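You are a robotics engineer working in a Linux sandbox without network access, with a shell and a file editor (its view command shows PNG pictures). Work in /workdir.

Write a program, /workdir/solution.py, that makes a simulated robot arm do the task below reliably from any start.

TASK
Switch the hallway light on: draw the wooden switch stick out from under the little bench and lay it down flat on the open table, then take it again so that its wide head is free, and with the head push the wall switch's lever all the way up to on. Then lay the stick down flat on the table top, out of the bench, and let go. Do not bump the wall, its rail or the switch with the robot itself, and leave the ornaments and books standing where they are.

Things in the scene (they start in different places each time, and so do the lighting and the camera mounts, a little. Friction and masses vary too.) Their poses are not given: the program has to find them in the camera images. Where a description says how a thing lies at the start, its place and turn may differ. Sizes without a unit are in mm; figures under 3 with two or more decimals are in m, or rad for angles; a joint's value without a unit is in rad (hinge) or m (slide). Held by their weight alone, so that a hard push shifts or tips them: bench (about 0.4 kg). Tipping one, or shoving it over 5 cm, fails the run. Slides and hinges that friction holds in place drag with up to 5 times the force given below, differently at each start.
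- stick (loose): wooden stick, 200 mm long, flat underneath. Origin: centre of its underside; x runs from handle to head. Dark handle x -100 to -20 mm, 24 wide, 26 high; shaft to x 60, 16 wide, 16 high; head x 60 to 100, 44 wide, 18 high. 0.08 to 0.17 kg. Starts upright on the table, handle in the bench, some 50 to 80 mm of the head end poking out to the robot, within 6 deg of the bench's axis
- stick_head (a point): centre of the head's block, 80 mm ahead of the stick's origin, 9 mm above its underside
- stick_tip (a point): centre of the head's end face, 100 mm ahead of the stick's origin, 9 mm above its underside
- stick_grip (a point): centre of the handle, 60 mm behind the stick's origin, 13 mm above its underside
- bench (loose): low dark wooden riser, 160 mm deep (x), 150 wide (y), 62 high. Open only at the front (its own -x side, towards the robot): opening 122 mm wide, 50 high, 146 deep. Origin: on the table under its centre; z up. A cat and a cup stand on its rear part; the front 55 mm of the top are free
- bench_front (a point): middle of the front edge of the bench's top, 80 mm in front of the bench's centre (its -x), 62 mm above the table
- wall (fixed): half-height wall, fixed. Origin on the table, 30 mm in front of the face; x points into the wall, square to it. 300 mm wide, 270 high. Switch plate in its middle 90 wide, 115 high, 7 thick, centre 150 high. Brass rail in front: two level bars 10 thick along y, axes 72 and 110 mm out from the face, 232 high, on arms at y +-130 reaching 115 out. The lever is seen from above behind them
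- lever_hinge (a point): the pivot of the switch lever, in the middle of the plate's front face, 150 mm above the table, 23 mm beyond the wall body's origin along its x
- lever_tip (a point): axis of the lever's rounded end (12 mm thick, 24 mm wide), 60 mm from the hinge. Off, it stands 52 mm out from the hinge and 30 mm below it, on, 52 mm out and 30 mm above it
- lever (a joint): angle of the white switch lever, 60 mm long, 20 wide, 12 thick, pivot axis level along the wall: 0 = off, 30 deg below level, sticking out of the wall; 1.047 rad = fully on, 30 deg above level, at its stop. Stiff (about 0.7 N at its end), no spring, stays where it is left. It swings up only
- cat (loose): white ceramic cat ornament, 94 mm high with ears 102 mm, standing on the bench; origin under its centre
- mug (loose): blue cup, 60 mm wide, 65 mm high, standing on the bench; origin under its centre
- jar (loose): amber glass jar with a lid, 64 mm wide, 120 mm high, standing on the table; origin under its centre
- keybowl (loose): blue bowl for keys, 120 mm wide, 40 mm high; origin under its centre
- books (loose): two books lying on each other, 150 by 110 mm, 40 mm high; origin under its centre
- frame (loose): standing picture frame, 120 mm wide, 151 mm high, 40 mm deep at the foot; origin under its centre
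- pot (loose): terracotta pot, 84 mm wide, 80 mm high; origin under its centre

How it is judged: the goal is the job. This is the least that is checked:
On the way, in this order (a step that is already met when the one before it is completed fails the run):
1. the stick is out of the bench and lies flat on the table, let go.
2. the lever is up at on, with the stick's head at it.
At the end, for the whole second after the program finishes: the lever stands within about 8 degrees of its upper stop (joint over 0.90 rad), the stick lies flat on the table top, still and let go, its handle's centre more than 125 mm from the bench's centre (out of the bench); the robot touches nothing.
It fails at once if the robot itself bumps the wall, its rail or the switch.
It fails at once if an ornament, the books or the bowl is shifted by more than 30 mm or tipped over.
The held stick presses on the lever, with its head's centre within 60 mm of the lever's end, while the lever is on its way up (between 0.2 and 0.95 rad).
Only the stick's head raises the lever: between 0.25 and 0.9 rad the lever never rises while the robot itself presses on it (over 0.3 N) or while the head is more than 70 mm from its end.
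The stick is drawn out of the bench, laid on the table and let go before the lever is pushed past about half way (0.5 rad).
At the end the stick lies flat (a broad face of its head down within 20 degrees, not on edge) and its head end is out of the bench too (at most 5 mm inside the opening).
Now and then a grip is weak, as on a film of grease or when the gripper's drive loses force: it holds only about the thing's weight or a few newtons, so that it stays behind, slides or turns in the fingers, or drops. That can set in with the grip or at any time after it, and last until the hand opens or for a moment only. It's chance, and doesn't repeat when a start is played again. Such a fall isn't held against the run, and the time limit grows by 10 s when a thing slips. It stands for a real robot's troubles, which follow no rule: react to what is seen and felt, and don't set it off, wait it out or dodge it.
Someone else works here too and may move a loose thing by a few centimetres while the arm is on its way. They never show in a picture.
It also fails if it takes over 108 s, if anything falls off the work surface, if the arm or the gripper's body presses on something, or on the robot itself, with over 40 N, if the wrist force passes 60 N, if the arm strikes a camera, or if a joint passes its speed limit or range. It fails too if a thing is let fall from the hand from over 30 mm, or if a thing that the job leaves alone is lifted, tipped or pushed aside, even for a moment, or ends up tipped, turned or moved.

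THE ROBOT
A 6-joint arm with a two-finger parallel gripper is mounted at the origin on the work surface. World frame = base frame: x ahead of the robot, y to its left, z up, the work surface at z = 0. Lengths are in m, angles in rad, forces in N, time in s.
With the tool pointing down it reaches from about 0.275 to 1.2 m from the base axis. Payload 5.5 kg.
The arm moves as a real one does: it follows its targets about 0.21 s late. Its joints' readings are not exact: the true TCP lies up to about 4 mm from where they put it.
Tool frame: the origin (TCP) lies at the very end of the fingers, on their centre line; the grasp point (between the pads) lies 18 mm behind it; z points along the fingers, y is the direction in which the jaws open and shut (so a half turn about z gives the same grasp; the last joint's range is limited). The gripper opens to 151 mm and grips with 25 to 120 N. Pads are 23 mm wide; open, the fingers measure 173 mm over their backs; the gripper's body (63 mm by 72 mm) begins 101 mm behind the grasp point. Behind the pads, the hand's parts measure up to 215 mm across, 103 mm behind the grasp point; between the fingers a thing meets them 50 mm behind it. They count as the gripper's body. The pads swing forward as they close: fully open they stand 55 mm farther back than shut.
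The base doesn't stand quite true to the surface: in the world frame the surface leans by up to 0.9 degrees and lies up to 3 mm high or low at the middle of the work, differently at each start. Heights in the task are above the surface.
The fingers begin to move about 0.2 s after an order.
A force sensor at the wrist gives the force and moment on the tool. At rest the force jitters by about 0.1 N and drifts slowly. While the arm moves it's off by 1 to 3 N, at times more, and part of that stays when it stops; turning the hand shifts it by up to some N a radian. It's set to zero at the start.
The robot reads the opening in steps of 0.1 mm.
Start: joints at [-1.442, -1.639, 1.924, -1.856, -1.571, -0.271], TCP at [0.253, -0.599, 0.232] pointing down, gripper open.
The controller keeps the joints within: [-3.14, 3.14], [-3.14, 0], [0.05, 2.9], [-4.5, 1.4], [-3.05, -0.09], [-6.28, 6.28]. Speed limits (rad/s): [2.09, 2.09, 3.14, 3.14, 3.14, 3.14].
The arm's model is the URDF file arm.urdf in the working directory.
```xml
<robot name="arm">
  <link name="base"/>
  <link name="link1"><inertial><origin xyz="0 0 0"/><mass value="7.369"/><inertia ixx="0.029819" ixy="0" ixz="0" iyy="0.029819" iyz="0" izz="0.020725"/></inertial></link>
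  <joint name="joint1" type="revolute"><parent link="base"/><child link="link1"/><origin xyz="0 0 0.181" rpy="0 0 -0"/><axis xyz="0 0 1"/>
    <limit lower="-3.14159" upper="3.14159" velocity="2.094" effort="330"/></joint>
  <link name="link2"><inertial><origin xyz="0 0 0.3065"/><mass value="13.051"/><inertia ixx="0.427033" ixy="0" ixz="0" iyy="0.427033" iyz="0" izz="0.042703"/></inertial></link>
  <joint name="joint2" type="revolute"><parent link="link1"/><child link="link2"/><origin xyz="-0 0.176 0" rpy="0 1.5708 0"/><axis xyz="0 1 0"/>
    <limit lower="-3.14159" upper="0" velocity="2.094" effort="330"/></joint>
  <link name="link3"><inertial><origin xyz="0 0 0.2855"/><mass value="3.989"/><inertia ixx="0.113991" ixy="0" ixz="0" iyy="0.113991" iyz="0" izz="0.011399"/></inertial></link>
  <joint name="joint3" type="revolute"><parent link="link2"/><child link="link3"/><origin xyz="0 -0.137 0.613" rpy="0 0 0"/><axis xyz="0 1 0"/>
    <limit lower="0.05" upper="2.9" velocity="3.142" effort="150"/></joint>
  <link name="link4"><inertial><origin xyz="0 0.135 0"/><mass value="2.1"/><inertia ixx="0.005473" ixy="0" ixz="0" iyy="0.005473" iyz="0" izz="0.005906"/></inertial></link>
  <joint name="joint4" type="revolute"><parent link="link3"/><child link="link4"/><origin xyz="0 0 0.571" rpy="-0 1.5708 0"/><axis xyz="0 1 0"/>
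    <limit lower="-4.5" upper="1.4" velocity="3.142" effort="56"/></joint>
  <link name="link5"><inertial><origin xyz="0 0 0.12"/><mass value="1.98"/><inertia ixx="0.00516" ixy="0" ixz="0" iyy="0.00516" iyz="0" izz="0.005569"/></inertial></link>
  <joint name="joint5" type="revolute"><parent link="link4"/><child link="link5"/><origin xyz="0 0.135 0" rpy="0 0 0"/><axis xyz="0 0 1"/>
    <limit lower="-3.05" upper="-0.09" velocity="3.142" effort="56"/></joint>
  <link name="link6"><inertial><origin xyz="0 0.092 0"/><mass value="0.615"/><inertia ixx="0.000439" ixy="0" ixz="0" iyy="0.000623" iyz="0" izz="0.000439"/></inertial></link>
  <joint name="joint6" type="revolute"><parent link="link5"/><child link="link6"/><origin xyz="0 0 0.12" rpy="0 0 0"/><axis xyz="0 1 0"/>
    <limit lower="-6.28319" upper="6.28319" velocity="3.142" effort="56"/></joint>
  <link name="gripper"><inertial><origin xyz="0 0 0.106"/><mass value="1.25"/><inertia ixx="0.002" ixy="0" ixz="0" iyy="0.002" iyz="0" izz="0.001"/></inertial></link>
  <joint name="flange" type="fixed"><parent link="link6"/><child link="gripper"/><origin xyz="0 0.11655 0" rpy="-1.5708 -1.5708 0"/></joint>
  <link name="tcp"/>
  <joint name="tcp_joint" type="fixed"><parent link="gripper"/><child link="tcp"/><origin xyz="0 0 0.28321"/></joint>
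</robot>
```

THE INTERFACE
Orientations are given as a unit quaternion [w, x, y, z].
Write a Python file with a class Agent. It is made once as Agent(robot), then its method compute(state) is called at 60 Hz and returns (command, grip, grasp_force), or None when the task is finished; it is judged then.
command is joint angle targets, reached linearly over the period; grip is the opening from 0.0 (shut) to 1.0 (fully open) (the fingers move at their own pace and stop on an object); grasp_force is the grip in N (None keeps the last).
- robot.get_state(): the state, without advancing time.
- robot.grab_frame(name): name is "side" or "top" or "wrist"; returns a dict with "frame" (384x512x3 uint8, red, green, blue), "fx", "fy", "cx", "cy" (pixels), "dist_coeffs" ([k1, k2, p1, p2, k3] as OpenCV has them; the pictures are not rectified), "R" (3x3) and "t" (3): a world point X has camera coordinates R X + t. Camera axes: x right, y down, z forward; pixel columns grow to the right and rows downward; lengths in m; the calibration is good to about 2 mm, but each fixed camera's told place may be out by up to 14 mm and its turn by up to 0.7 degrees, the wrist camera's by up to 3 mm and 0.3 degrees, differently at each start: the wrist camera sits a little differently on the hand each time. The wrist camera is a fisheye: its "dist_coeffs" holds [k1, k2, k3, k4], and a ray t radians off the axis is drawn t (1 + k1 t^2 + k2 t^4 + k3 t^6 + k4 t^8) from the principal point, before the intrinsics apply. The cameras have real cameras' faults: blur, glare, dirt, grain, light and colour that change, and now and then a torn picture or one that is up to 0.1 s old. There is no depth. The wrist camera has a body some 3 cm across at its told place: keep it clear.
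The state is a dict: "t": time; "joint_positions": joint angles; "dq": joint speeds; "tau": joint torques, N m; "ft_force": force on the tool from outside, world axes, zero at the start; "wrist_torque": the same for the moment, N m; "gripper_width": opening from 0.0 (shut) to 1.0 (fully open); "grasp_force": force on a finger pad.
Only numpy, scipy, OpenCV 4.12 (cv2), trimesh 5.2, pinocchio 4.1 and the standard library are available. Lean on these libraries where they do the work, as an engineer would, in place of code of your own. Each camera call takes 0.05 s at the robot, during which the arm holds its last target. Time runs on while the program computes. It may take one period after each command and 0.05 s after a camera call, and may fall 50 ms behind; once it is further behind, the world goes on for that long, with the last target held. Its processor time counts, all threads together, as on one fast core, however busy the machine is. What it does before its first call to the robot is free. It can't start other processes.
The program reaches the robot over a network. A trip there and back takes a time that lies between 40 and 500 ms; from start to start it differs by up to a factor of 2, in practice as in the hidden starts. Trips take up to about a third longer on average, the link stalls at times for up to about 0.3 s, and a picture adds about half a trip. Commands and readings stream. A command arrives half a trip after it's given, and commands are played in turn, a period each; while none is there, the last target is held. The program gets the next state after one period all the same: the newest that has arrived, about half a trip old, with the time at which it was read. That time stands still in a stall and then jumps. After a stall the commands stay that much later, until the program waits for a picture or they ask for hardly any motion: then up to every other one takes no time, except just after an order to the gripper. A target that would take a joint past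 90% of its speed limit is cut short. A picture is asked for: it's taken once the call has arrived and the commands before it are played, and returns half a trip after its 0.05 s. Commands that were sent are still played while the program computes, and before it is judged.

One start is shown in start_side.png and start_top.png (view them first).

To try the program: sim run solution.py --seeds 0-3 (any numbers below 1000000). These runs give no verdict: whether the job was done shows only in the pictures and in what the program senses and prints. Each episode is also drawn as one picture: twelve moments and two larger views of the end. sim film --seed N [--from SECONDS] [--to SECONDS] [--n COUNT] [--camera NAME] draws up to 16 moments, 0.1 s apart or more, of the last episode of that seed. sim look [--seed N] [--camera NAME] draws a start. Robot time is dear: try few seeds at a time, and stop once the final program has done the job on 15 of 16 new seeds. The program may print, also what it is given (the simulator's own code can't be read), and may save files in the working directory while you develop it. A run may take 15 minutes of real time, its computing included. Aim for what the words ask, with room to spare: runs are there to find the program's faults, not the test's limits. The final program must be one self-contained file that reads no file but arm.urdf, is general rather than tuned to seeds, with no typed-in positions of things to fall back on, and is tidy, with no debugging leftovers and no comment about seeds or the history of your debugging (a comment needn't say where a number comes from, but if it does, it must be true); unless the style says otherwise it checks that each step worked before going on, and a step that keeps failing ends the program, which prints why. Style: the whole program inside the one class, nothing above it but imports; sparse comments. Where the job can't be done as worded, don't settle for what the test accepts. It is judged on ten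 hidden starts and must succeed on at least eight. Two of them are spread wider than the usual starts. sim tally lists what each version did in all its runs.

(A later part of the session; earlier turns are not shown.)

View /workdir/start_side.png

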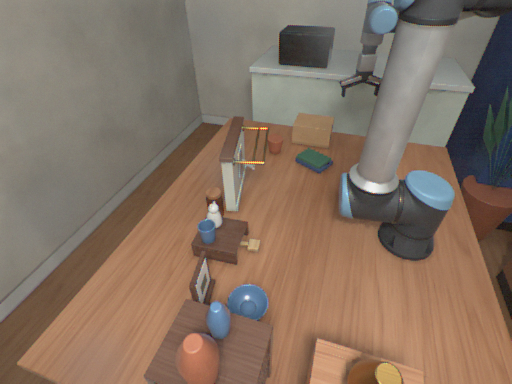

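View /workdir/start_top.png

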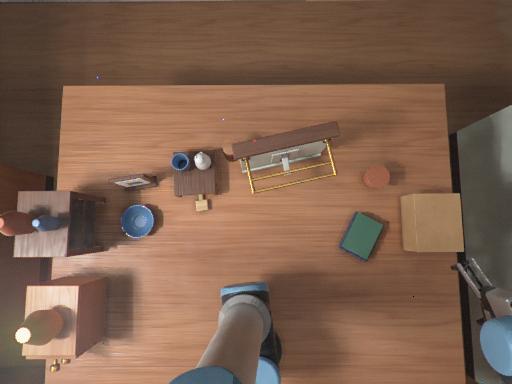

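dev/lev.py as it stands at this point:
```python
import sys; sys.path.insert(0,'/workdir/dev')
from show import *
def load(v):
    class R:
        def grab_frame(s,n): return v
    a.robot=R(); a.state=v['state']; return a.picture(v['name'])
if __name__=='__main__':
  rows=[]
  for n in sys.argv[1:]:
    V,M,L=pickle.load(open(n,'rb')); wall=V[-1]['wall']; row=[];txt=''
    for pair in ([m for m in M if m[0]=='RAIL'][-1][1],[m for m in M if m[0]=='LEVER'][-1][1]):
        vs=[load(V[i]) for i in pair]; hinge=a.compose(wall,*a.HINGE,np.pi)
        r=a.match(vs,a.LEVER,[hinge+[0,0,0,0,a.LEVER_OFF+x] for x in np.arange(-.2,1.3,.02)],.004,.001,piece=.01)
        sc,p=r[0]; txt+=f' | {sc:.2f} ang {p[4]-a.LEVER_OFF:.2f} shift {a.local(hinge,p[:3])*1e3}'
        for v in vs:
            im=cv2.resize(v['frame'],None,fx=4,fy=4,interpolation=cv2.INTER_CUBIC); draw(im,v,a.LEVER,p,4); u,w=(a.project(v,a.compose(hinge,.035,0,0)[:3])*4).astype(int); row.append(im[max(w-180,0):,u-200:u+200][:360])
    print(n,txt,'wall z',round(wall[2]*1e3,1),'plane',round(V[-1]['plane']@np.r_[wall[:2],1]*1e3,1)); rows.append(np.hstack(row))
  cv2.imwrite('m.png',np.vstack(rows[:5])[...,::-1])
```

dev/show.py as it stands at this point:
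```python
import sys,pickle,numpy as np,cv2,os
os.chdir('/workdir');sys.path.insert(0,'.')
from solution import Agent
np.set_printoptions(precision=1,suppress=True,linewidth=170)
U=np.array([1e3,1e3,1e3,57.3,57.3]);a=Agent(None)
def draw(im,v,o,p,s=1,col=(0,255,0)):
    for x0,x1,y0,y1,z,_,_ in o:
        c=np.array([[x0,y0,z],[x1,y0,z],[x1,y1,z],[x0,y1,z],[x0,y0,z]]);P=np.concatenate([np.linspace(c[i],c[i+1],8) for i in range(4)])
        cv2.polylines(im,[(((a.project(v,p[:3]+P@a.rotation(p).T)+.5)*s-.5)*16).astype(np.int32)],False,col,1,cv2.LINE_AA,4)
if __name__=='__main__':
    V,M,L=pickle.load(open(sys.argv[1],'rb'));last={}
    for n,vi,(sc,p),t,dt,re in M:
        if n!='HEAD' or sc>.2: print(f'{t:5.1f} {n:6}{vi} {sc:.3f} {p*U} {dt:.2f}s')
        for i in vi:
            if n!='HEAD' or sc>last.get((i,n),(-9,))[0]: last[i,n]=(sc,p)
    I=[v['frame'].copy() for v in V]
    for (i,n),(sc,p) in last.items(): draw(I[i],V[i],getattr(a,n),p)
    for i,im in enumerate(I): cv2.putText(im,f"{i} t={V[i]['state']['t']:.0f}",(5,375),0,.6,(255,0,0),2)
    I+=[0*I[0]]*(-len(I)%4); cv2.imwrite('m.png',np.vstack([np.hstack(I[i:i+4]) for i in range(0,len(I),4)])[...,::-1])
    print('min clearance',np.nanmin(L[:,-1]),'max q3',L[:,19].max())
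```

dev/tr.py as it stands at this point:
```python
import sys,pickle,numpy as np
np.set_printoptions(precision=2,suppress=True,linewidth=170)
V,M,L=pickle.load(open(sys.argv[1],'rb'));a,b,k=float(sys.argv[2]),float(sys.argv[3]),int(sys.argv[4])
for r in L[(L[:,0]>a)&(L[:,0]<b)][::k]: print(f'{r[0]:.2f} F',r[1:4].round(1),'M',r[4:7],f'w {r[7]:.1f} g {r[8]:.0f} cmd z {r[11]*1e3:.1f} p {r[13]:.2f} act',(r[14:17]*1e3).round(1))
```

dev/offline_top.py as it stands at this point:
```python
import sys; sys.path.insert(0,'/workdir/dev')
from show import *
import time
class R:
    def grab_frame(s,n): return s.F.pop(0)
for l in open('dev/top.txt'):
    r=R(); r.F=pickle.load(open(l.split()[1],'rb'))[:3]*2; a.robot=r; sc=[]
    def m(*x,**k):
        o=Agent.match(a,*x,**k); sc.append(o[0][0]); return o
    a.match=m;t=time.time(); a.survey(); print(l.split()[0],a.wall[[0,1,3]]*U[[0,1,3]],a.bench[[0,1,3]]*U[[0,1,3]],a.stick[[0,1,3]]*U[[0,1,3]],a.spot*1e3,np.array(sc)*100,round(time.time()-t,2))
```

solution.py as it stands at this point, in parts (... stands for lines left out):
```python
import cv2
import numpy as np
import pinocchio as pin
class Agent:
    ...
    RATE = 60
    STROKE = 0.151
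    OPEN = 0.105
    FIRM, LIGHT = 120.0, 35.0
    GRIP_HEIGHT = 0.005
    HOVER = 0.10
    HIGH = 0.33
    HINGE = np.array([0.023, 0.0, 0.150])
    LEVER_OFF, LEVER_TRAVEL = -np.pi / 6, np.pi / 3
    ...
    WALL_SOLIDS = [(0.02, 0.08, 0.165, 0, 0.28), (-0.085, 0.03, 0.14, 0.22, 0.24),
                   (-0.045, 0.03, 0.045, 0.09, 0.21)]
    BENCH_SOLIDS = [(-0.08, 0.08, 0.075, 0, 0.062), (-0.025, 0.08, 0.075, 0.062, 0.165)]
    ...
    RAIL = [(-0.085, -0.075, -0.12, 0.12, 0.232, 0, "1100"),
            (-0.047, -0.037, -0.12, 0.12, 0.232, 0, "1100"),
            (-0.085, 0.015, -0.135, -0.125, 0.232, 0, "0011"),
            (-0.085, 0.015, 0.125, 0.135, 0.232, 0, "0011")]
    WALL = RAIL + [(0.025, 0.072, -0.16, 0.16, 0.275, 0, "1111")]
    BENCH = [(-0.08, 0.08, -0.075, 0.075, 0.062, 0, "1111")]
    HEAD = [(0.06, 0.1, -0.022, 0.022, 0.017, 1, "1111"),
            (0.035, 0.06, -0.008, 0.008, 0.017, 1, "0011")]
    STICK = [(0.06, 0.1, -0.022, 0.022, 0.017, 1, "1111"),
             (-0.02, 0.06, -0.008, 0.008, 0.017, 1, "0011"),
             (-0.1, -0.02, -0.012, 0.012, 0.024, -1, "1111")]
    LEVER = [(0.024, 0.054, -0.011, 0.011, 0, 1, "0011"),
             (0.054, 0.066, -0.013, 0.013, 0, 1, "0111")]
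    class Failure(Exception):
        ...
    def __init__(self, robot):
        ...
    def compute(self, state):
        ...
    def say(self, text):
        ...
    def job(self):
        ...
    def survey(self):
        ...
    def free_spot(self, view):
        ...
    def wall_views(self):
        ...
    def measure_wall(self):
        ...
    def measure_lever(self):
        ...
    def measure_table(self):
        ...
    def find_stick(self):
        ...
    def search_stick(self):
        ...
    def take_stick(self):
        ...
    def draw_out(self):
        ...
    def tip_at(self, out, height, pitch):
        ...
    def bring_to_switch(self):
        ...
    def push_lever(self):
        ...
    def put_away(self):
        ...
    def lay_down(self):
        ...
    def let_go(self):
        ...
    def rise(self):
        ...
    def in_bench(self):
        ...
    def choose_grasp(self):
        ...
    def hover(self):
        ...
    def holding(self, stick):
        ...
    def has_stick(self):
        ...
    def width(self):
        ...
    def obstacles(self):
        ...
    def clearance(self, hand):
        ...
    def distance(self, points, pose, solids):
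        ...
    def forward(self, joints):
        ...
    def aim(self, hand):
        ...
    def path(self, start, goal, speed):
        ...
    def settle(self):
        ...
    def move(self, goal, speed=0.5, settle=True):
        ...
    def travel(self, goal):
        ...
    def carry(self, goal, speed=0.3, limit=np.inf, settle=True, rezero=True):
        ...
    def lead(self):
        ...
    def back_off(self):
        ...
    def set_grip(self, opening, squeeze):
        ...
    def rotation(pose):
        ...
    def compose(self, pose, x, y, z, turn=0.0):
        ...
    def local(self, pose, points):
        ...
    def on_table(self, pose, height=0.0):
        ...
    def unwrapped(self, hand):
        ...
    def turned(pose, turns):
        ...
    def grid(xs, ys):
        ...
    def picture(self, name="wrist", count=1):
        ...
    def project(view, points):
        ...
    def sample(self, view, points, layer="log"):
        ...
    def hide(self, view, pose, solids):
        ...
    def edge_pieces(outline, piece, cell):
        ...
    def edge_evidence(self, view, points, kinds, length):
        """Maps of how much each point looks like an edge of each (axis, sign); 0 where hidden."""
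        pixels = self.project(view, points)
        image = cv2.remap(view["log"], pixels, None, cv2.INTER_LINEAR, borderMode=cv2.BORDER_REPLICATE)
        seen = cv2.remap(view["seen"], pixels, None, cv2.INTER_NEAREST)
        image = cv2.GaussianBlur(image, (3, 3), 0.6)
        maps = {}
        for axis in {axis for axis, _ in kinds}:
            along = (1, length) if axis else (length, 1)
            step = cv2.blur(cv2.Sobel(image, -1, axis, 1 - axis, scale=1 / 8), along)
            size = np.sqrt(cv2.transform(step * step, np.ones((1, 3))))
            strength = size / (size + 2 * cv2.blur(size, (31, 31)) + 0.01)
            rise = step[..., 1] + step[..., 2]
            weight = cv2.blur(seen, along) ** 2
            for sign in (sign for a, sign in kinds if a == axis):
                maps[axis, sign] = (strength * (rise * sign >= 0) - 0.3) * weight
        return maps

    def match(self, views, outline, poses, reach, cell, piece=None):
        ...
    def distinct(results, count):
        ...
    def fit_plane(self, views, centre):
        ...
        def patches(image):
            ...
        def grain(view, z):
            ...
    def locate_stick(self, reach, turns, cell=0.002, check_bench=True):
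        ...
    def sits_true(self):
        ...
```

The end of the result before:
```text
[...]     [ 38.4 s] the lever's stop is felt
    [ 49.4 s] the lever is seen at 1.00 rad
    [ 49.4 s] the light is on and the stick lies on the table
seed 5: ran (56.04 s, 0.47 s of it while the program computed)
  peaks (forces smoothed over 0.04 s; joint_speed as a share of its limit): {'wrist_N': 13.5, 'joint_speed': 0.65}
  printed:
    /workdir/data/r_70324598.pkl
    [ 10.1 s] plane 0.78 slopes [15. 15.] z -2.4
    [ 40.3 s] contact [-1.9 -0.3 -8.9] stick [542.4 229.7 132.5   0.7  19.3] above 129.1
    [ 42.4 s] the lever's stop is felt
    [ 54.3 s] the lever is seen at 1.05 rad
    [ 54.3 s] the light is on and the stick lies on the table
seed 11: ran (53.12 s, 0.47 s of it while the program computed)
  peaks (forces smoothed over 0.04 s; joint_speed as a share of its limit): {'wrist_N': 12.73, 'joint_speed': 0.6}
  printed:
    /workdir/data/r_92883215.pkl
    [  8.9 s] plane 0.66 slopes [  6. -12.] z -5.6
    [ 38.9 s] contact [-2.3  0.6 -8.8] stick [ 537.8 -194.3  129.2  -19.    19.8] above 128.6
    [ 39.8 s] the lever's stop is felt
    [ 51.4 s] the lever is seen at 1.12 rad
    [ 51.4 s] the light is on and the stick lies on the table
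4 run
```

```bash
cd /workdir; F=$(grep -o '/workdir/data/r_.*pkl' o.txt); python3 dev/lev.py $F; cp m.png m2.png; for f in $F; do python3 dev/show.py $f | grep -vE "^  0.0"; done; python3 dev/show.py data/r_65791875.pkl >/dev/null; python3 dev/tr.py data/r_50503210.pkl 36 46 10
```

View /workdir/m.png

View /workdir/m2.png

```text
/workdir/data/r_65791875.pkl  | 0.28 ang 0.04 shift [ 2.7  0.  -1.4] | 0.32 ang 1.00 shift [1.8 1.  0.9] wall z 7.0 plane 0.0
/workdir/data/r_50503210.pkl  | 0.38 ang 0.04 shift [ 1.8  0.  -0.9] | 0.38 ang 1.00 shift [0.9 0.  0.5] wall z 1.0 plane -0.2
/workdir/data/r_70324598.pkl  | 0.42 ang 0.02 shift [ 0.9  1.  -0.5] | 0.38 ang 1.04 shift [0.9 1.  0.5] wall z 5.0 plane 5.0
/workdir/data/r_92883215.pkl  | 0.38 ang 0.06 shift [-0.9 -2.   0.4] | 0.35 ang 1.12 shift [ 2.5 -1.   1.7] wall z -2.0 plane 1.6
  4.9 RAIL  [1, 2] 0.118 [ 647.4 -148.7    0.   -13.5    0. ] 0.02s
  4.9 RAIL  [1, 2] 0.059 [ 651.  -146.5    6.   -13.5    0. ] 0.04s
  4.9 RAIL  [1, 2] 0.079 [ 651.3 -145.5    6.   -12.5    0. ] 0.02s
  4.9 RAIL  [1, 2] 0.079 [ 651.3 -145.5    6.   -12.5    0. ] 0.04s
  4.9 RAIL  [1, 2] 0.082 [ 651.3 -145.5    6.   -12.6    0. ] 0.02s
  7.1 RAIL  [3, 4] 0.138 [ 647.4 -148.7    0.   -13.5    0. ] 0.02s
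  7.1 RAIL  [3, 4] 0.095 [ 651.  -146.5    6.   -13.5    0. ] 0.03s
  7.1 RAIL  [3, 4] 0.107 [ 651.3 -145.5    6.   -13.     0. ] 0.02s
  7.1 RAIL  [3, 4] 0.108 [ 651.3 -145.5    7.   -13.     0. ] 0.03s
  7.1 RAIL  [3, 4] 0.110 [ 651.3 -145.5    7.   -12.8    0. ] 0.02s
 12.1 BENCH [7] 0.046 [633.1 253.8   5.9  13.    0. ] 0.01s
 12.1 STICK [7] 0.107 [596.3 254.5   6.3 198.    0. ] 0.02s
 12.1 STICK [7] 0.071 [ 597.6  253.5    6.4 -163.     0. ] 0.02s
 14.0 STICK [8] 0.122 [ 597.6  253.5    6.3 -163.     0. ] 0.00s
 14.0 STICK [8] 0.101 [ 597.5  253.9    6.4 -162.     0. ] 0.02s
 25.7 STICK [9] 0.226 [ 429.9  200.1    6.6 -163.     0. ] 0.02s
 25.7 STICK [9] 0.229 [ 431.   200.     6.7 -164.     0. ] 0.02s
 27.9 STICK [10] 0.189 [ 429.1  199.5    6.5 -164.     0. ] 0.00s
 27.9 STICK [10] 0.199 [ 429.1  199.5    6.7 -164.     0. ] 0.02s
 34.8 STICK [11] 0.100 [ 480.7 -104.7   71.8  -12.8    0.9] 0.10s
 48.5 STICK [12] 0.261 [445.   50.    4.2 -12.8   0. ] 0.02s
 48.5 STICK [12] 0.232 [446.1  50.4   3.5 -11.8   0. ] 0.02s
 52.0 LEVER [13, 14] 0.325 [ 671.7 -151.2  157.9  167.2   27.3] 0.03s
min clearance 0.027216248148598136 max q3 2.604529973813591
  4.4 RAIL  [1, 2] 0.135 [ 617.1 -246.2    0.   -13.5    0. ] 0.02s
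  4.4 RAIL  [1, 2] 0.088 [ 618.1 -246.4    0.   -13.5    0. ] 0.03s
  4.4 RAIL  [1, 2] 0.106 [ 619.1 -246.6    0.   -13.     0. ] 0.02s
  4.4 RAIL  [1, 2] 0.111 [ 619.1 -246.6    1.   -13.     0. ] 0.03s
  4.4 RAIL  [1, 2] 0.113 [ 619.1 -246.6    1.   -12.8    0. ] 0.02s
  9.1 BENCH [5] 0.123 [659.4 200.9   2.8 -13.    0. ] 0.01s
  9.1 STICK [5] 0.154 [616.2 209.9   2.6 165.    0. ] 0.02s
  9.1 STICK [5] 0.140 [ 616.5  211.3    2.2 -194.     0. ] 0.02s
 10.9 STICK [6] 0.133 [ 616.5  211.3    2.5 -194.     0. ] 0.00s
 10.9 STICK [6] 0.124 [ 616.9  212.6    2.2 -193.     0. ] 0.02s
 22.2 STICK [7] 0.208 [ 442.5  252.6    1.7 -194.     0. ] 0.02s
 22.2 STICK [7] 0.226 [ 443.3  251.5    1.4 -196.     0. ] 0.02s
 23.9 STICK [8] 0.148 [ 441.4  252.1    1.7 -196.     0. ] 0.00s
 23.9 STICK [8] 0.164 [ 442.7  253.2    1.4 -195.     0. ] 0.02s
 31.5 STICK [9] 0.200 [ 450.  -206.1   67.6  -12.8    2.9] 0.08s
 46.1 STICK [10] 0.179 [420.  -25.   -0.1 -12.8   0. ] 0.02s
 46.1 STICK [10] 0.158 [420.1 -24.4   0.3 -11.8   0. ] 0.02s
 49.4 LEVER [11, 12] 0.377 [ 640.6 -251.6  151.5  167.2   27.3] 0.02s
min clearance 0.021565687347873595 max q3 2.622896328072952
  6.2 RAIL  [1, 2] 0.240 [646. 230.   0.   0.   0.] 0.02s
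  6.2 RAIL  [1, 2] 0.142 [647. 230.   6.   0.   0.] 0.03s
  6.2 RAIL  [1, 2] 0.147 [647.  231.    6.    0.5   0. ] 0.02s
  6.2 RAIL  [1, 2] 0.150 [647.  231.    5.    0.5   0. ] 0.03s
  6.2 RAIL  [1, 2] 0.151 [647.  231.    5.    0.7   0. ] 0.02s
 11.3 BENCH [5] 0.133 [ 625.3 -111.3   -0.7  -12.     0. ] 0.01s
 11.3 STICK [5] 0.094 [599.2 -99.6  -0.8 168.    0. ] 0.02s
 11.3 STICK [5] 0.091 [ 599.4  -98.6   -1.6 -192.     0. ] 0.02s
 13.3 STICK [6] 0.075 [ 599.4  -98.6   -0.7 -192.     0. ] 0.00s
 13.3 STICK [6] 0.078 [ 599.4  -98.6   -1.6 -192.     0. ] 0.02s
 25.2 STICK [7] 0.260 [ 400.4  -58.4   -2.9 -192.     0. ] 0.02s
 25.2 STICK [7] 0.274 [ 399.6  -57.6   -4.  -193.     0. ] 0.02s
 27.1 STICK [8] 0.195 [ 399.6  -57.6   -3.  -193.     0. ] 0.00s
 27.1 STICK [8] 0.213 [ 399.6  -57.6   -3.9 -193.     0. ] 0.02s
 35.2 STICK [9] 0.225 [473.1 229.9  71.6   0.7   2.9] 0.08s
 50.3 STICK [10] 0.294 [390.   57.   -1.5   0.7   0. ] 0.02s
 50.3 STICK [10] 0.275 [390.   56.6  -0.3   1.7   0. ] 0.02s
 54.3 LEVER [11, 12] 0.381 [669.1 230.3 155.5 180.7  30.2] 0.03s
min clearance 0.007161848672877873 max q3 2.6850952215521953
  4.9 RAIL  [1, 2] 0.209 [ 636.5 -229.3    0.   -19.5    0. ] 0.02s
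  4.9 RAIL  [1, 2] 0.169 [ 636.9 -228.4    0.   -19.5    0. ] 0.03s
  4.9 RAIL  [1, 2] 0.202 [ 637.5 -226.5    0.   -19.     0. ] 0.02s
  4.9 RAIL  [1, 2] 0.210 [ 636.9 -228.4   -2.   -19.     0. ] 0.03s
  4.9 RAIL  [1, 2] 0.211 [ 636.9 -228.4   -2.   -19.     0. ] 0.02s
 10.1 BENCH [5] 0.158 [619.2 273.   -4.5  -3.    0. ] 0.01s
 10.1 STICK [5] 0.151 [575.2 271.1  -4.8 180.    0. ] 0.02s
 10.1 STICK [5] 0.145 [ 574.1  268.4   -5.2 -182.     0. ] 0.02s
 12.1 STICK [6] 0.142 [ 574.1  268.4   -4.7 -182.     0. ] 0.00s
 12.1 STICK [6] 0.121 [ 574.2  269.8   -5.2 -181.     0. ] 0.02s
 24.1 STICK [7] 0.205 [ 398.1  274.5   -5.9 -182.     0. ] 0.02s
 24.1 STICK [7] 0.205 [ 397.1  274.2   -6.3 -183.     0. ] 0.02s
 26.1 STICK [8] 0.153 [ 397.1  274.2   -5.8 -183.     0. ] 0.00s
 26.1 STICK [8] 0.153 [ 397.1  274.2   -6.4 -183.     0. ] 0.02s
 33.4 STICK [9] 0.237 [ 472.7 -169.8   62.8  -19.     0.9] 0.08s
 47.8 STICK [10] 0.230 [445.   25.   -2.6 -19.    0. ] 0.02s
 47.8 STICK [10] 0.221 [444.7  24.3  -1.8 -17.    0. ] 0.02s
 51.4 LEVER [11, 12] 0.348 [ 656.6 -234.1  149.7  161.    34.5] 0.03s
min clearance 0.022221208355228294 max q3 2.6048990811432486
36.01 F [-0.6  0.4 -5.1] M [0.59 2.48 0.  ] w 16.8 g 128 cmd z 111.0 p 0.33 act [ 468.8 -212.1  105.6]
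36.17 F [-2.2  0.7 -8.4] M [ 0.71  3.55 -0.12] w 16.8 g 128 cmd z 113.3 p 0.33 act [ 468.6 -211.9  107.3]
36.34 F [ -3.   -0.1 -10.9] M [ 0.8   4.56 -0.24] w 16.8 g 128 cmd z 108.5 p 0.33 act [ 468.2 -211.7  109.1]
36.50 F [ -3.3  -0.6 -12.7] M [ 0.89  5.22 -0.29] w 16.8 g 127 cmd z 108.5 p 0.33 act [ 468.  -211.5  110.8]
36.67 F [-2.2 -0.3 -9.1] M [ 0.8   4.05 -0.14] w 16.8 g 128 cmd z 108.5 p 0.33 act [ 467.5 -211.1  108.7]
36.84 F [-1.4  0.2 -8.2] M [ 0.71  3.44 -0.09] w 16.8 g 128 cmd z 108.5 p 0.33 act [ 467.5 -211.   107.6]
36.99 F [-1.4  0.2 -7.6] M [ 0.72  3.36 -0.08] w 16.8 g 128 cmd z 108.5 p 0.33 act [ 467.5 -211.   107.4]
37.14 F [-1.2  0.1 -7.5] M [ 0.7   3.32 -0.06] w 16.8 g 128 cmd z 108.5 p 0.33 act [ 467.5 -211.1  107.3]
37.33 F [-1.2  0.1 -7.5] M [ 0.7   3.31 -0.07] w 16.8 g 128 cmd z 108.5 p 0.33 act [ 467.5 -211.1  107.3]
37.51 F [-1.3  0.1 -7.5] M [ 0.7   3.31 -0.07] w 16.8 g 128 cmd z 108.5 p 0.33 act [ 467.5 -211.1  107.3]
37.59 F [-1.2  0.1 -7.4] M [ 0.7   3.3  -0.07] w 16.8 g 128 cmd z 108.5 p 0.33 act [ 467.5 -211.   107.3]
37.83 F [-1.2  0.1 -7.4] M [ 0.7   3.3  -0.07] w 16.8 g 128 cmd z 108.5 p 0.33 act [ 467.5 -211.1  107.3]
38.01 F [-1.2  0.1 -7.3] M [ 0.7   3.3  -0.07] w 16.8 g 128 cmd z 108.5 p 0.33 act [ 467.5 -211.   107.3]
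38.17 F [-1.3  0.  -7.5] M [ 0.69  3.3  -0.08] w 16.8 g 128 cmd z 108.5 p 0.33 act [ 467.5 -211.   107.3]
38.33 F [-1.3  0.  -7.4] M [ 0.7   3.31 -0.07] w 16.8 g 128 cmd z 108.5 p 0.33 act [ 467.5 -211.   107.3]
38.50 F [-1.3  0.1 -7.4] M [ 0.7   3.29 -0.07] w 16.8 g 128 cmd z 102.6 p 0.33 act [ 467.5 -211.1  107.3]
38.67 F [-1.   0.7 -6.1] M [0.69 2.88 0.01] w 16.8 g 128 cmd z 98.5 p 0.33 act [ 467.6 -211.1  106.4]
38.82 F [-0.   0.6 -2.2] M [0.28 1.25 0.01] w 16.8 g 129 cmd z 98.5 p 0.33 act [ 468.1 -211.5  102.8]
38.99 F [ 0.9 -0.  -2.4] M [0.29 1.17 0.01] w 17.6 g 117 cmd z 98.5 p 0.33 act [ 465.7 -211.1   99.4]
39.17 F [-0.5  0.2 -1.6] M [0.29 1.26 0.02] w 21.4 g 54 cmd z 98.1 p 0.33 act [ 449.5 -207.5   98.7]
39.34 F [-0.6 -0.5 -1.2] M [0.32 1.46 0.01] w 21.4 g 54 cmd z 93.4 p 0.29 act [ 432.4 -203.6   98.6]
39.49 F [-0.2 -1.1 -0.7] M [ 0.14  1.32 -0.05] w 21.4 g 54 cmd z 84.6 p 0.23 act [ 425.3 -198.9   97.7]
39.66 F [ 0.4 -2.5 -1.6] M [ 0.07  1.16 -0.05] w 21.4 g 54 cmd z 74.0 p 0.15 act [ 418.7 -180.8   93.4]
39.82 F [ 1.6  0.3 -0.1] M [ 0.09  0.95 -0.02] w 21.4 g 54 cmd z 64.0 p 0.07 act [ 409.7 -148.8   85.8]
40.01 F [-2.  -0.3  0.2] M [0.17 0.63 0.02] w 21.4 g 54 cmd z 57.1 p 0.02 act [396.3 -99.3  74.3]
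40.16 F [-0.3 -0.6 -2.2] M [0.23 0.4  0.03] w 21.4 g 54 cmd z 54.9 p 0.00 act [385.8 -61.9  65.7]
40.33 F [ 0.3  0.9 -2.7] M [0.3  0.19 0.01] w 21.4 g 54 cmd z 52.2 p 0.00 act [376.5 -30.4  58.5]
40.50 F [-1.   1.  -2.3] M [0.15 0.1  0.01] w 21.4 g 54 cmd z 45.6 p 0.00 act [372.5 -17.8  55.3]
40.67 F [ 0.1  0.5 -1.1] M [0.05 0.08 0.01] w 21.4 g 54 cmd z 36.4 p 0.00 act [371.4 -14.7  52.5]
40.83 F [ 0.3  0.2 -1.2] M [ 0.03  0.08 -0.01] w 21.4 g 54 cmd z 26.5 p 0.00 act [371.3 -14.   47. ]
41.00 F [ 0.5  0.4 -0.8] M [0.03 0.08 0.  ] w 21.4 g 54 cmd z 17.9 p 0.00 act [371.2 -13.9  38.8]
41.17 F [-1.1  0.4 -1.5] M [ 0.03  0.08 -0.01] w 21.4 g 54 cmd z 12.4 p 0.00 act [371.2 -13.9  28.9]
41.33 F [ 0.3  0.4 -1.7] M [0.03 0.08 0.  ] w 21.4 g 54 cmd z 10.9 p 0.00 act [371.1 -13.8  21. ]
41.51 F [ 0.3 -0.3 -1.7] M [ 0.03  0.07 -0.  ] w 21.4 g 54 cmd z 10.9 p 0.00 act [371.1 -13.8  14.1]
41.67 F [-0.1 -0.1 -1.8] M [ 0.03  0.07 -0.01] w 21.4 g 54 cmd z 10.9 p 0.00 act [371.  -13.8  11.6]
41.83 F [-0.2 -0.1 -1.9] M [ 0.03  0.07 -0.  ] w 21.4 g 54 cmd z 10.9 p 0.00 act [371.1 -13.8  11. ]
42.01 F [-0.3 -0.  -1.7] M [0.03 0.07 0.  ] w 21.4 g 54 cmd z 10.8 p 0.00 act [371.1 -13.8  10.8]
42.17 F [-0.2  0.1 -1.6] M [0.03 0.08 0.  ] w 21.4 g 54 cmd z 10.5 p 0.00 act [371.1 -13.8  10.8]
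42.34 F [-0.3  0.  -1.4] M [ 0.03  0.07 -0.  ] w 21.4 g 54 cmd z 10.1 p 0.00 act [371.1 -13.8  10.6]
42.49 F [-0.  -0.  -1.5] M [ 0.03  0.07 -0.  ] w 21.4 g 54 cmd z 9.5 p 0.00 act [371.1 -13.8  10.4]
42.67 F [-0.  -0.5 -1.3] M [ 0.03  0.08 -0.  ] w 21.4 g 54 cmd z 8.9 p 0.00 act [371.1 -13.8   9.9]
42.81 F [-0.1 -0.  -1.5] M [ 0.03  0.08 -0.  ] w 21.4 g 54 cmd z 8.2 p 0.00 act [371.1 -13.8   9.5]
43.01 F [-0.2 -0.2 -1.3] M [ 0.03  0.08 -0.  ] w 21.4 g 54 cmd z 7.5 p 0.00 act [371.1 -13.8   8.8]
43.17 F [-0.1 -0.2 -1.2] M [ 0.03  0.07 -0.  ] w 21.4 g 54 cmd z 6.9 p 0.00 act [371.1 -13.8   8.2]
43.32 F [-0.2 -0.2 -1.5] M [ 0.03  0.08 -0.  ] w 21.4 g 54 cmd z 6.5 p 0.00 act [371.1 -13.8   7.6]
43.51 F [ 0.  -0.  -1.2] M [0.03 0.08 0.  ] w 21.4 g 54 cmd z 6.1 p 0.00 act [371.1 -13.8   6.9]
43.67 F [-0.   0.2 -1.4] M [0.03 0.08 0.01] w 21.4 g 54 cmd z 5.9 p 0.00 act [371.1 -13.8   6.4]
43.80 F [ 0.3  0.3 -1.4] M [ 0.02  0.08 -0.  ] w 21.4 g 54 cmd z 5.9 p 0.00 act [371.1 -13.8   6.1]
44.00 F [ 0.1 -0.2 -1.5] M [0.02 0.07 0.  ] w 21.4 g 54 cmd z 5.9 p 0.00 act [371.1 -13.8   5.9]
44.17 F [ 0.2 -0.  -1.4] M [0.02 0.08 0.  ] w 21.4 g 54 cmd z 5.9 p 0.00 act [371.1 -13.8   5.8]
44.33 F [ 0.2  0.  -1.5] M [0.03 0.09 0.01] w 21.4 g 54 cmd z 5.9 p 0.00 act [371.1 -13.8   5.8]
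44.50 F [ 0.  -0.   0.3] M [0.   0.01 0.  ] w 42.3 g 0 cmd z 5.9 p 0.00 act [371.2 -13.9   5.9]
44.67 F [-0.  -0.   0.2] M [0.01 0.01 0.01] w 69.0 g 0 cmd z 5.9 p 0.00 act [371.3 -13.9   5.9]
44.83 F [-0.  -0.1  0.5] M [0.01 0.02 0.  ] w 94.4 g 0 cmd z 5.9 p 0.00 act [371.2 -13.9   5.9]
45.01 F [-0.1 -0.3  0.2] M [-0.  0. -0.] w 105.0 g 0 cmd z 5.9 p 0.00 act [371.2 -13.9   5.9]
45.17 F [ 0.  -0.2  0.2] M [ 0.    0.01 -0.  ] w 105.0 g 0 cmd z 33.3 p 0.00 act [371.3 -13.9   5.9]
45.33 F [-0.6  0.5 -1.9] M [ 0.   -0.01  0.  ] w 105.0 g 0 cmd z 92.2 p 0.00 act [371.1 -13.8   6.7]
45.49 F [-1.8 -0.5 -4.1] M [0.02 0.02 0.01] w 105.0 g 0 cmd z 99.8 p 0.00 act [371.2 -13.9  30.3]
45.67 F [ 1.  -1.   1.9] M [-0.01 -0.04  0.  ] w 105.0 g 0 cmd z 99.9 p 0.00 act [372.9 -14.9  76.7]
45.83 F [-1.3  0.4  1. ] M [0.01 0.02 0.01] w 105.0 g 0 cmd z 99.9 p 0.00 act [372.1 -14.4  94.7]
```

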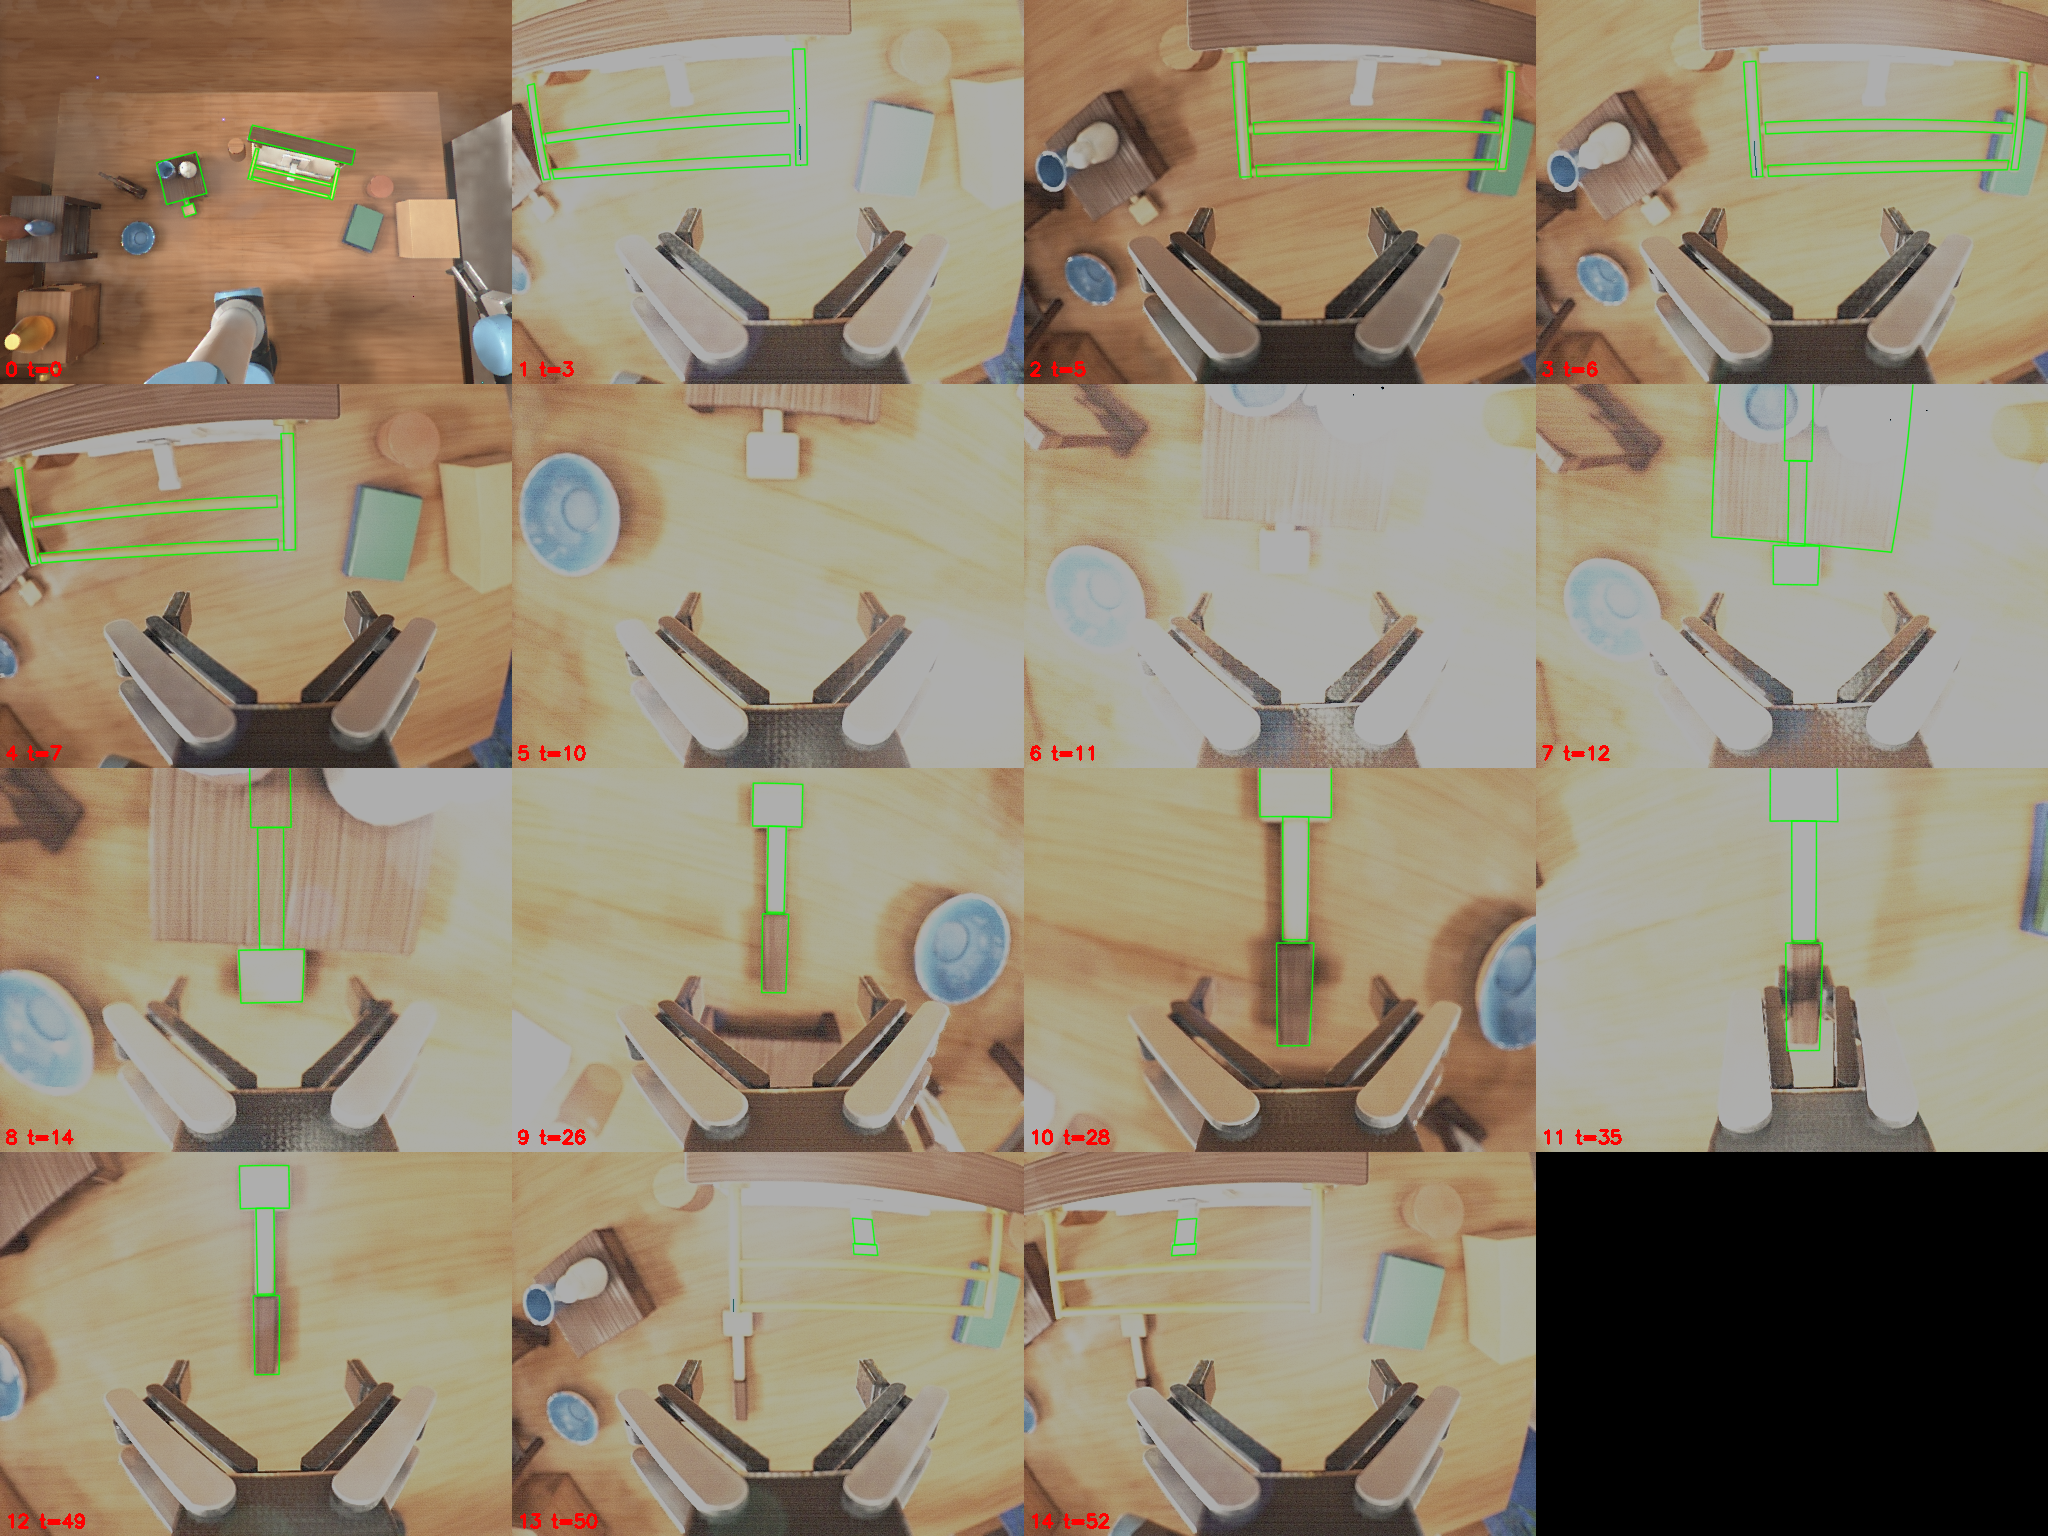

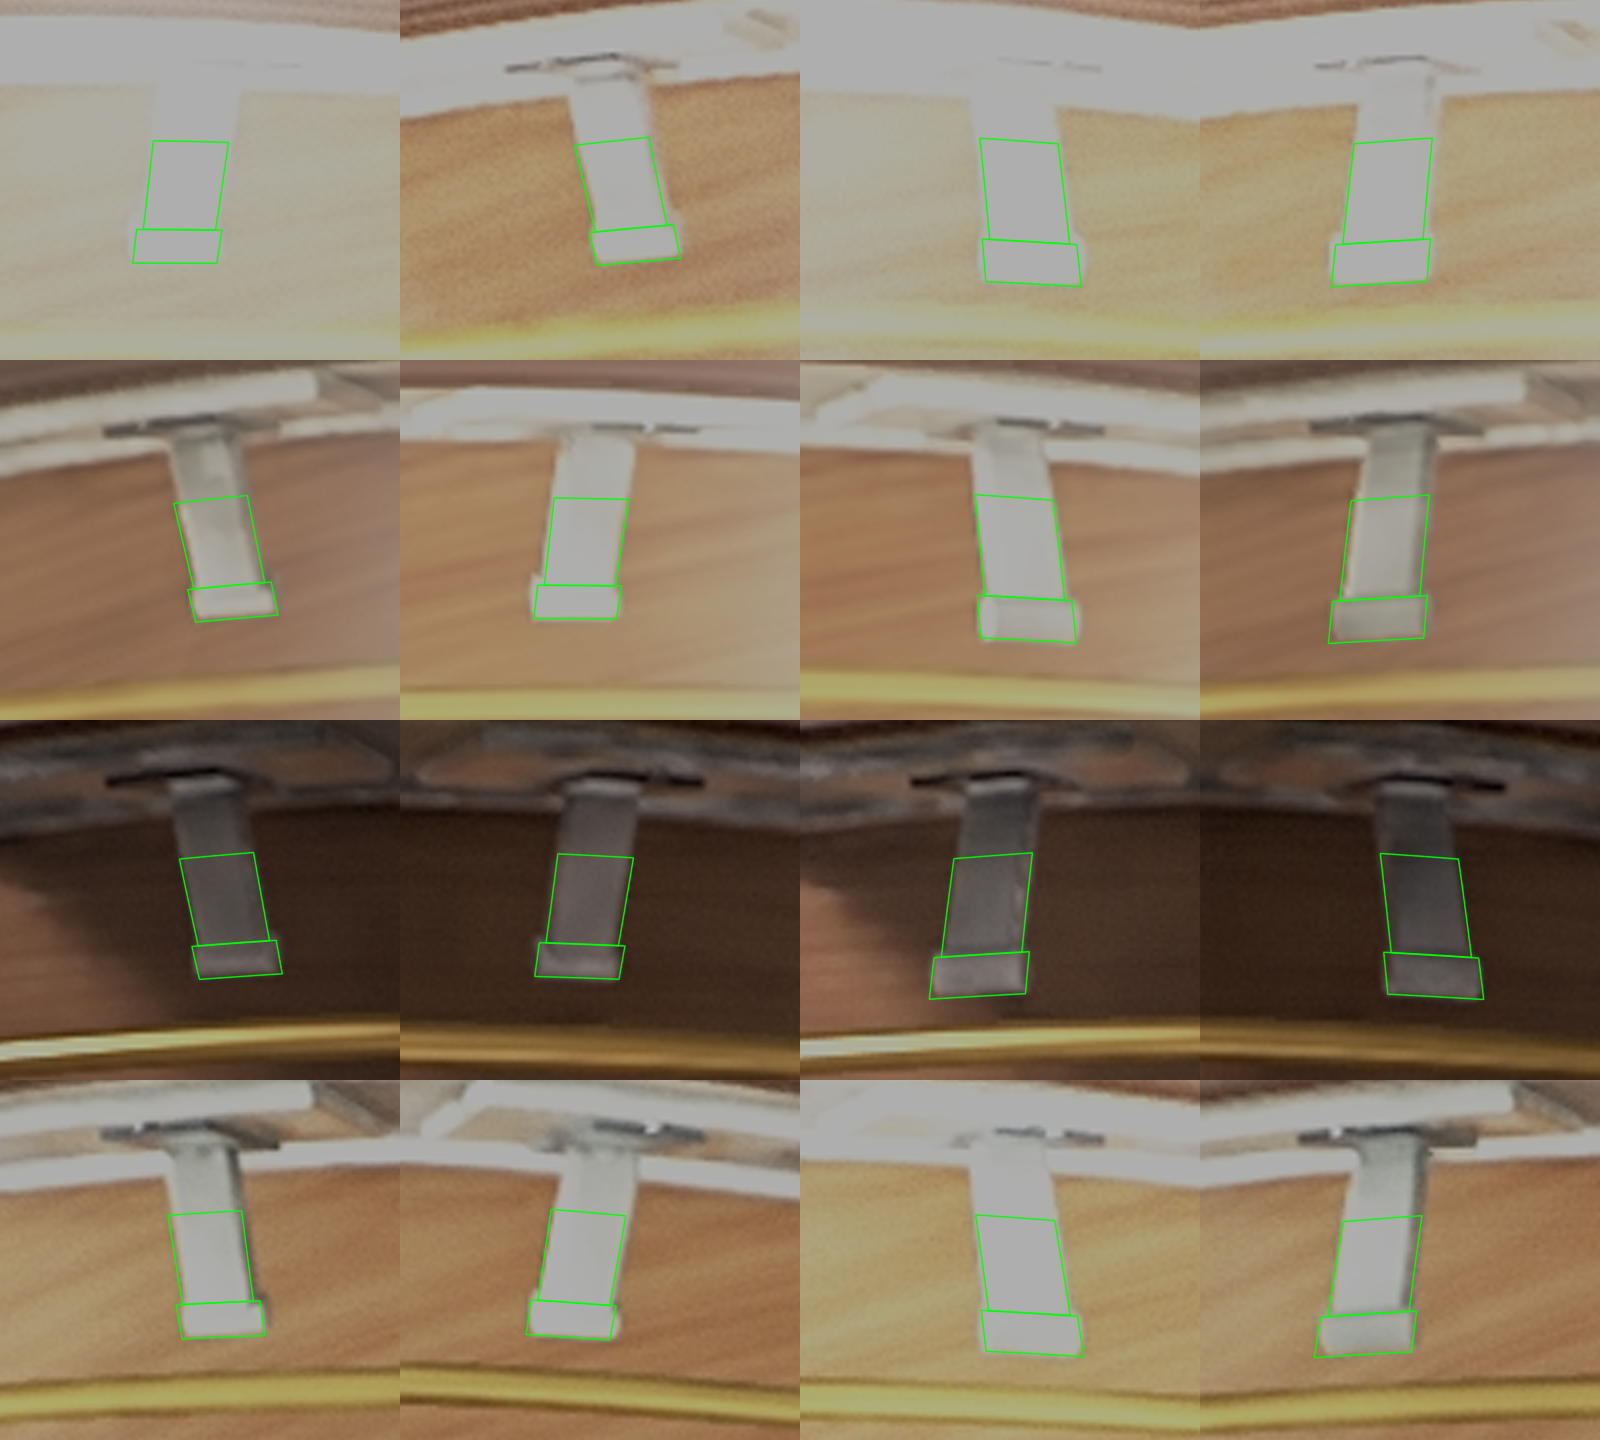

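```bash
cd /workdir; cat > dev/neg.py <<'E'
import sys,glob; sys.path.insert(0,'/workdir/dev')
from lev import *
import solution,re
src=open('solution.py').read()
for eps in sys.argv[1:]:
  ns={};exec(src.replace('(31, 31)) + 0.01)',f'(31, 31)) + {eps})'),ns); a.__class__=ns['Agent']; print('eps',eps); P=[];N=[];RP=[];RN=[];B=[]
  for n in sorted(glob.glob('data/r_*')):
    V,M,L=pickle.load(open(n,'rb')); last={}
    for m in M:
        if m[0]=='STICK' and m[2][1][4]==0: last[m[1][0]]=m[2][1]
    for i,p in last.items():
        v=load(V[i]); a.plane=V[i]['plane']; a.hide(v,V[min(i+1,len(V)-1)]['bench'],a.BENCH_SOLIDS)
        def f(p,re):
            s,q=a.match([v],a.STICK,a.turned(p,np.radians(np.arange(-16,17,4))),re,.002)[0]
            return s,a.match([v],a.STICK,a.turned(q,np.radians([-2,0,2])),.006,.001)[0][0]
        P.append(f(p,.01)); N+=[f(a.compose(p,0,y,0),.05) for y in(-.11,.11)]
    for m in {tuple(m[1]):m for m in M if m[0] in('RAIL','LEVER')}.values():
        vs=[load(V[i]) for i in m[1]]; w=V[-1]['wall']
        RP.append([a.match(vs,a.RAIL,[w],.006,c)[0][0] for c in(.002,.001)]); RN.append([a.match(vs,a.RAIL,[a.compose(w,-.09,0,0)],.03,c)[0][0] for c in(.002,.001)])
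  for k,x in(('P',P),('N',N),('RP',RP),('RN',RN)):
    x=np.sort(np.array(x),0)*100; print(k,(x[:8] if 'P' in k else x[-8:]).T)
E
python3 dev/neg.py 0.01 0.003
python3 - <<'E'
import pickle,numpy as np,glob
for n in sorted(glob.glob('/workdir/data/r_*')):
    V,M,L=pickle.load(open(n,'rb'))
    print([int(100*(v['frame'][:190,130:400,1]>np.percentile(v['frame'],99.5)-10).mean()) for v in V], L[L[:,7]>100,8].max())
E
```

```text
eps 0.01
P [[ 7.7  9.4 10.9 11.5 12.5 13.4 14.3 15.4]
 [ 7.2  7.9  9.1 10.2 10.3 12.2 12.5 14.1]]
N [[2.  2.1 2.1 2.9 4.  4.8 5.4 5.4]
 [1.6 1.8 2.  2.  2.  3.1 4.  4.2]]
RP [[12.8 13.7 14.1 14.2 15.4 21.  21.4 22.7]
 [ 7.9  8.2 10.9 11.  11.3 15.1 15.9 16.1]]
RN [[-2.5 -2.3 -2.3 -2.  -2.  -1.6 -0.7 -0.1]
 [-4.  -3.9 -3.8 -2.9 -2.8 -1.9 -0.5  0.1]]
eps 0.003
P [[ 8.   9.7 12.2 13.4 13.6 14.1 14.7 15.9]
 [ 8.2  9.5 10.4 11.2 11.4 12.7 13.4 14.8]]
N [[2.8 3.2 3.6 3.9 5.8 6.1 6.2 6.4]
 [2.  2.2 3.8 4.  4.5 4.8 4.9 5.2]]
RP [[16.1 17.2 17.4 17.5 18.6 22.6 22.9 23.6]
 [11.6 11.9 14.2 14.4 15.2 16.  16.9 17.1]]
RN [[ 0.   0.1  0.4  0.4  0.4  0.6  0.7  1. ]
 [-0.4 -0.3 -0.1  0.3  0.6  0.9  1.8  2.1]]
[0, 4, 10, 3, 6, 3, 0, 2, 11, 11, 17, 9, 4] 0.0
[0, 2, 2, 1, 1, 1, 0, 6, 0, 0, 0, 1, 2] 0.0
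[0, 77, 12, 52, 14, 66, 90, 83, 10, 80, 27, 88, 53, 56, 46] 0.0
[0, 0, 0, 0, 0, 0, 0, 0, 5, 0, 0, 0, 0] 0.0
[11, 4, 6, 4, 4, 2, 2, 4, 11, 11, 63, 34, 4] 0.0
```

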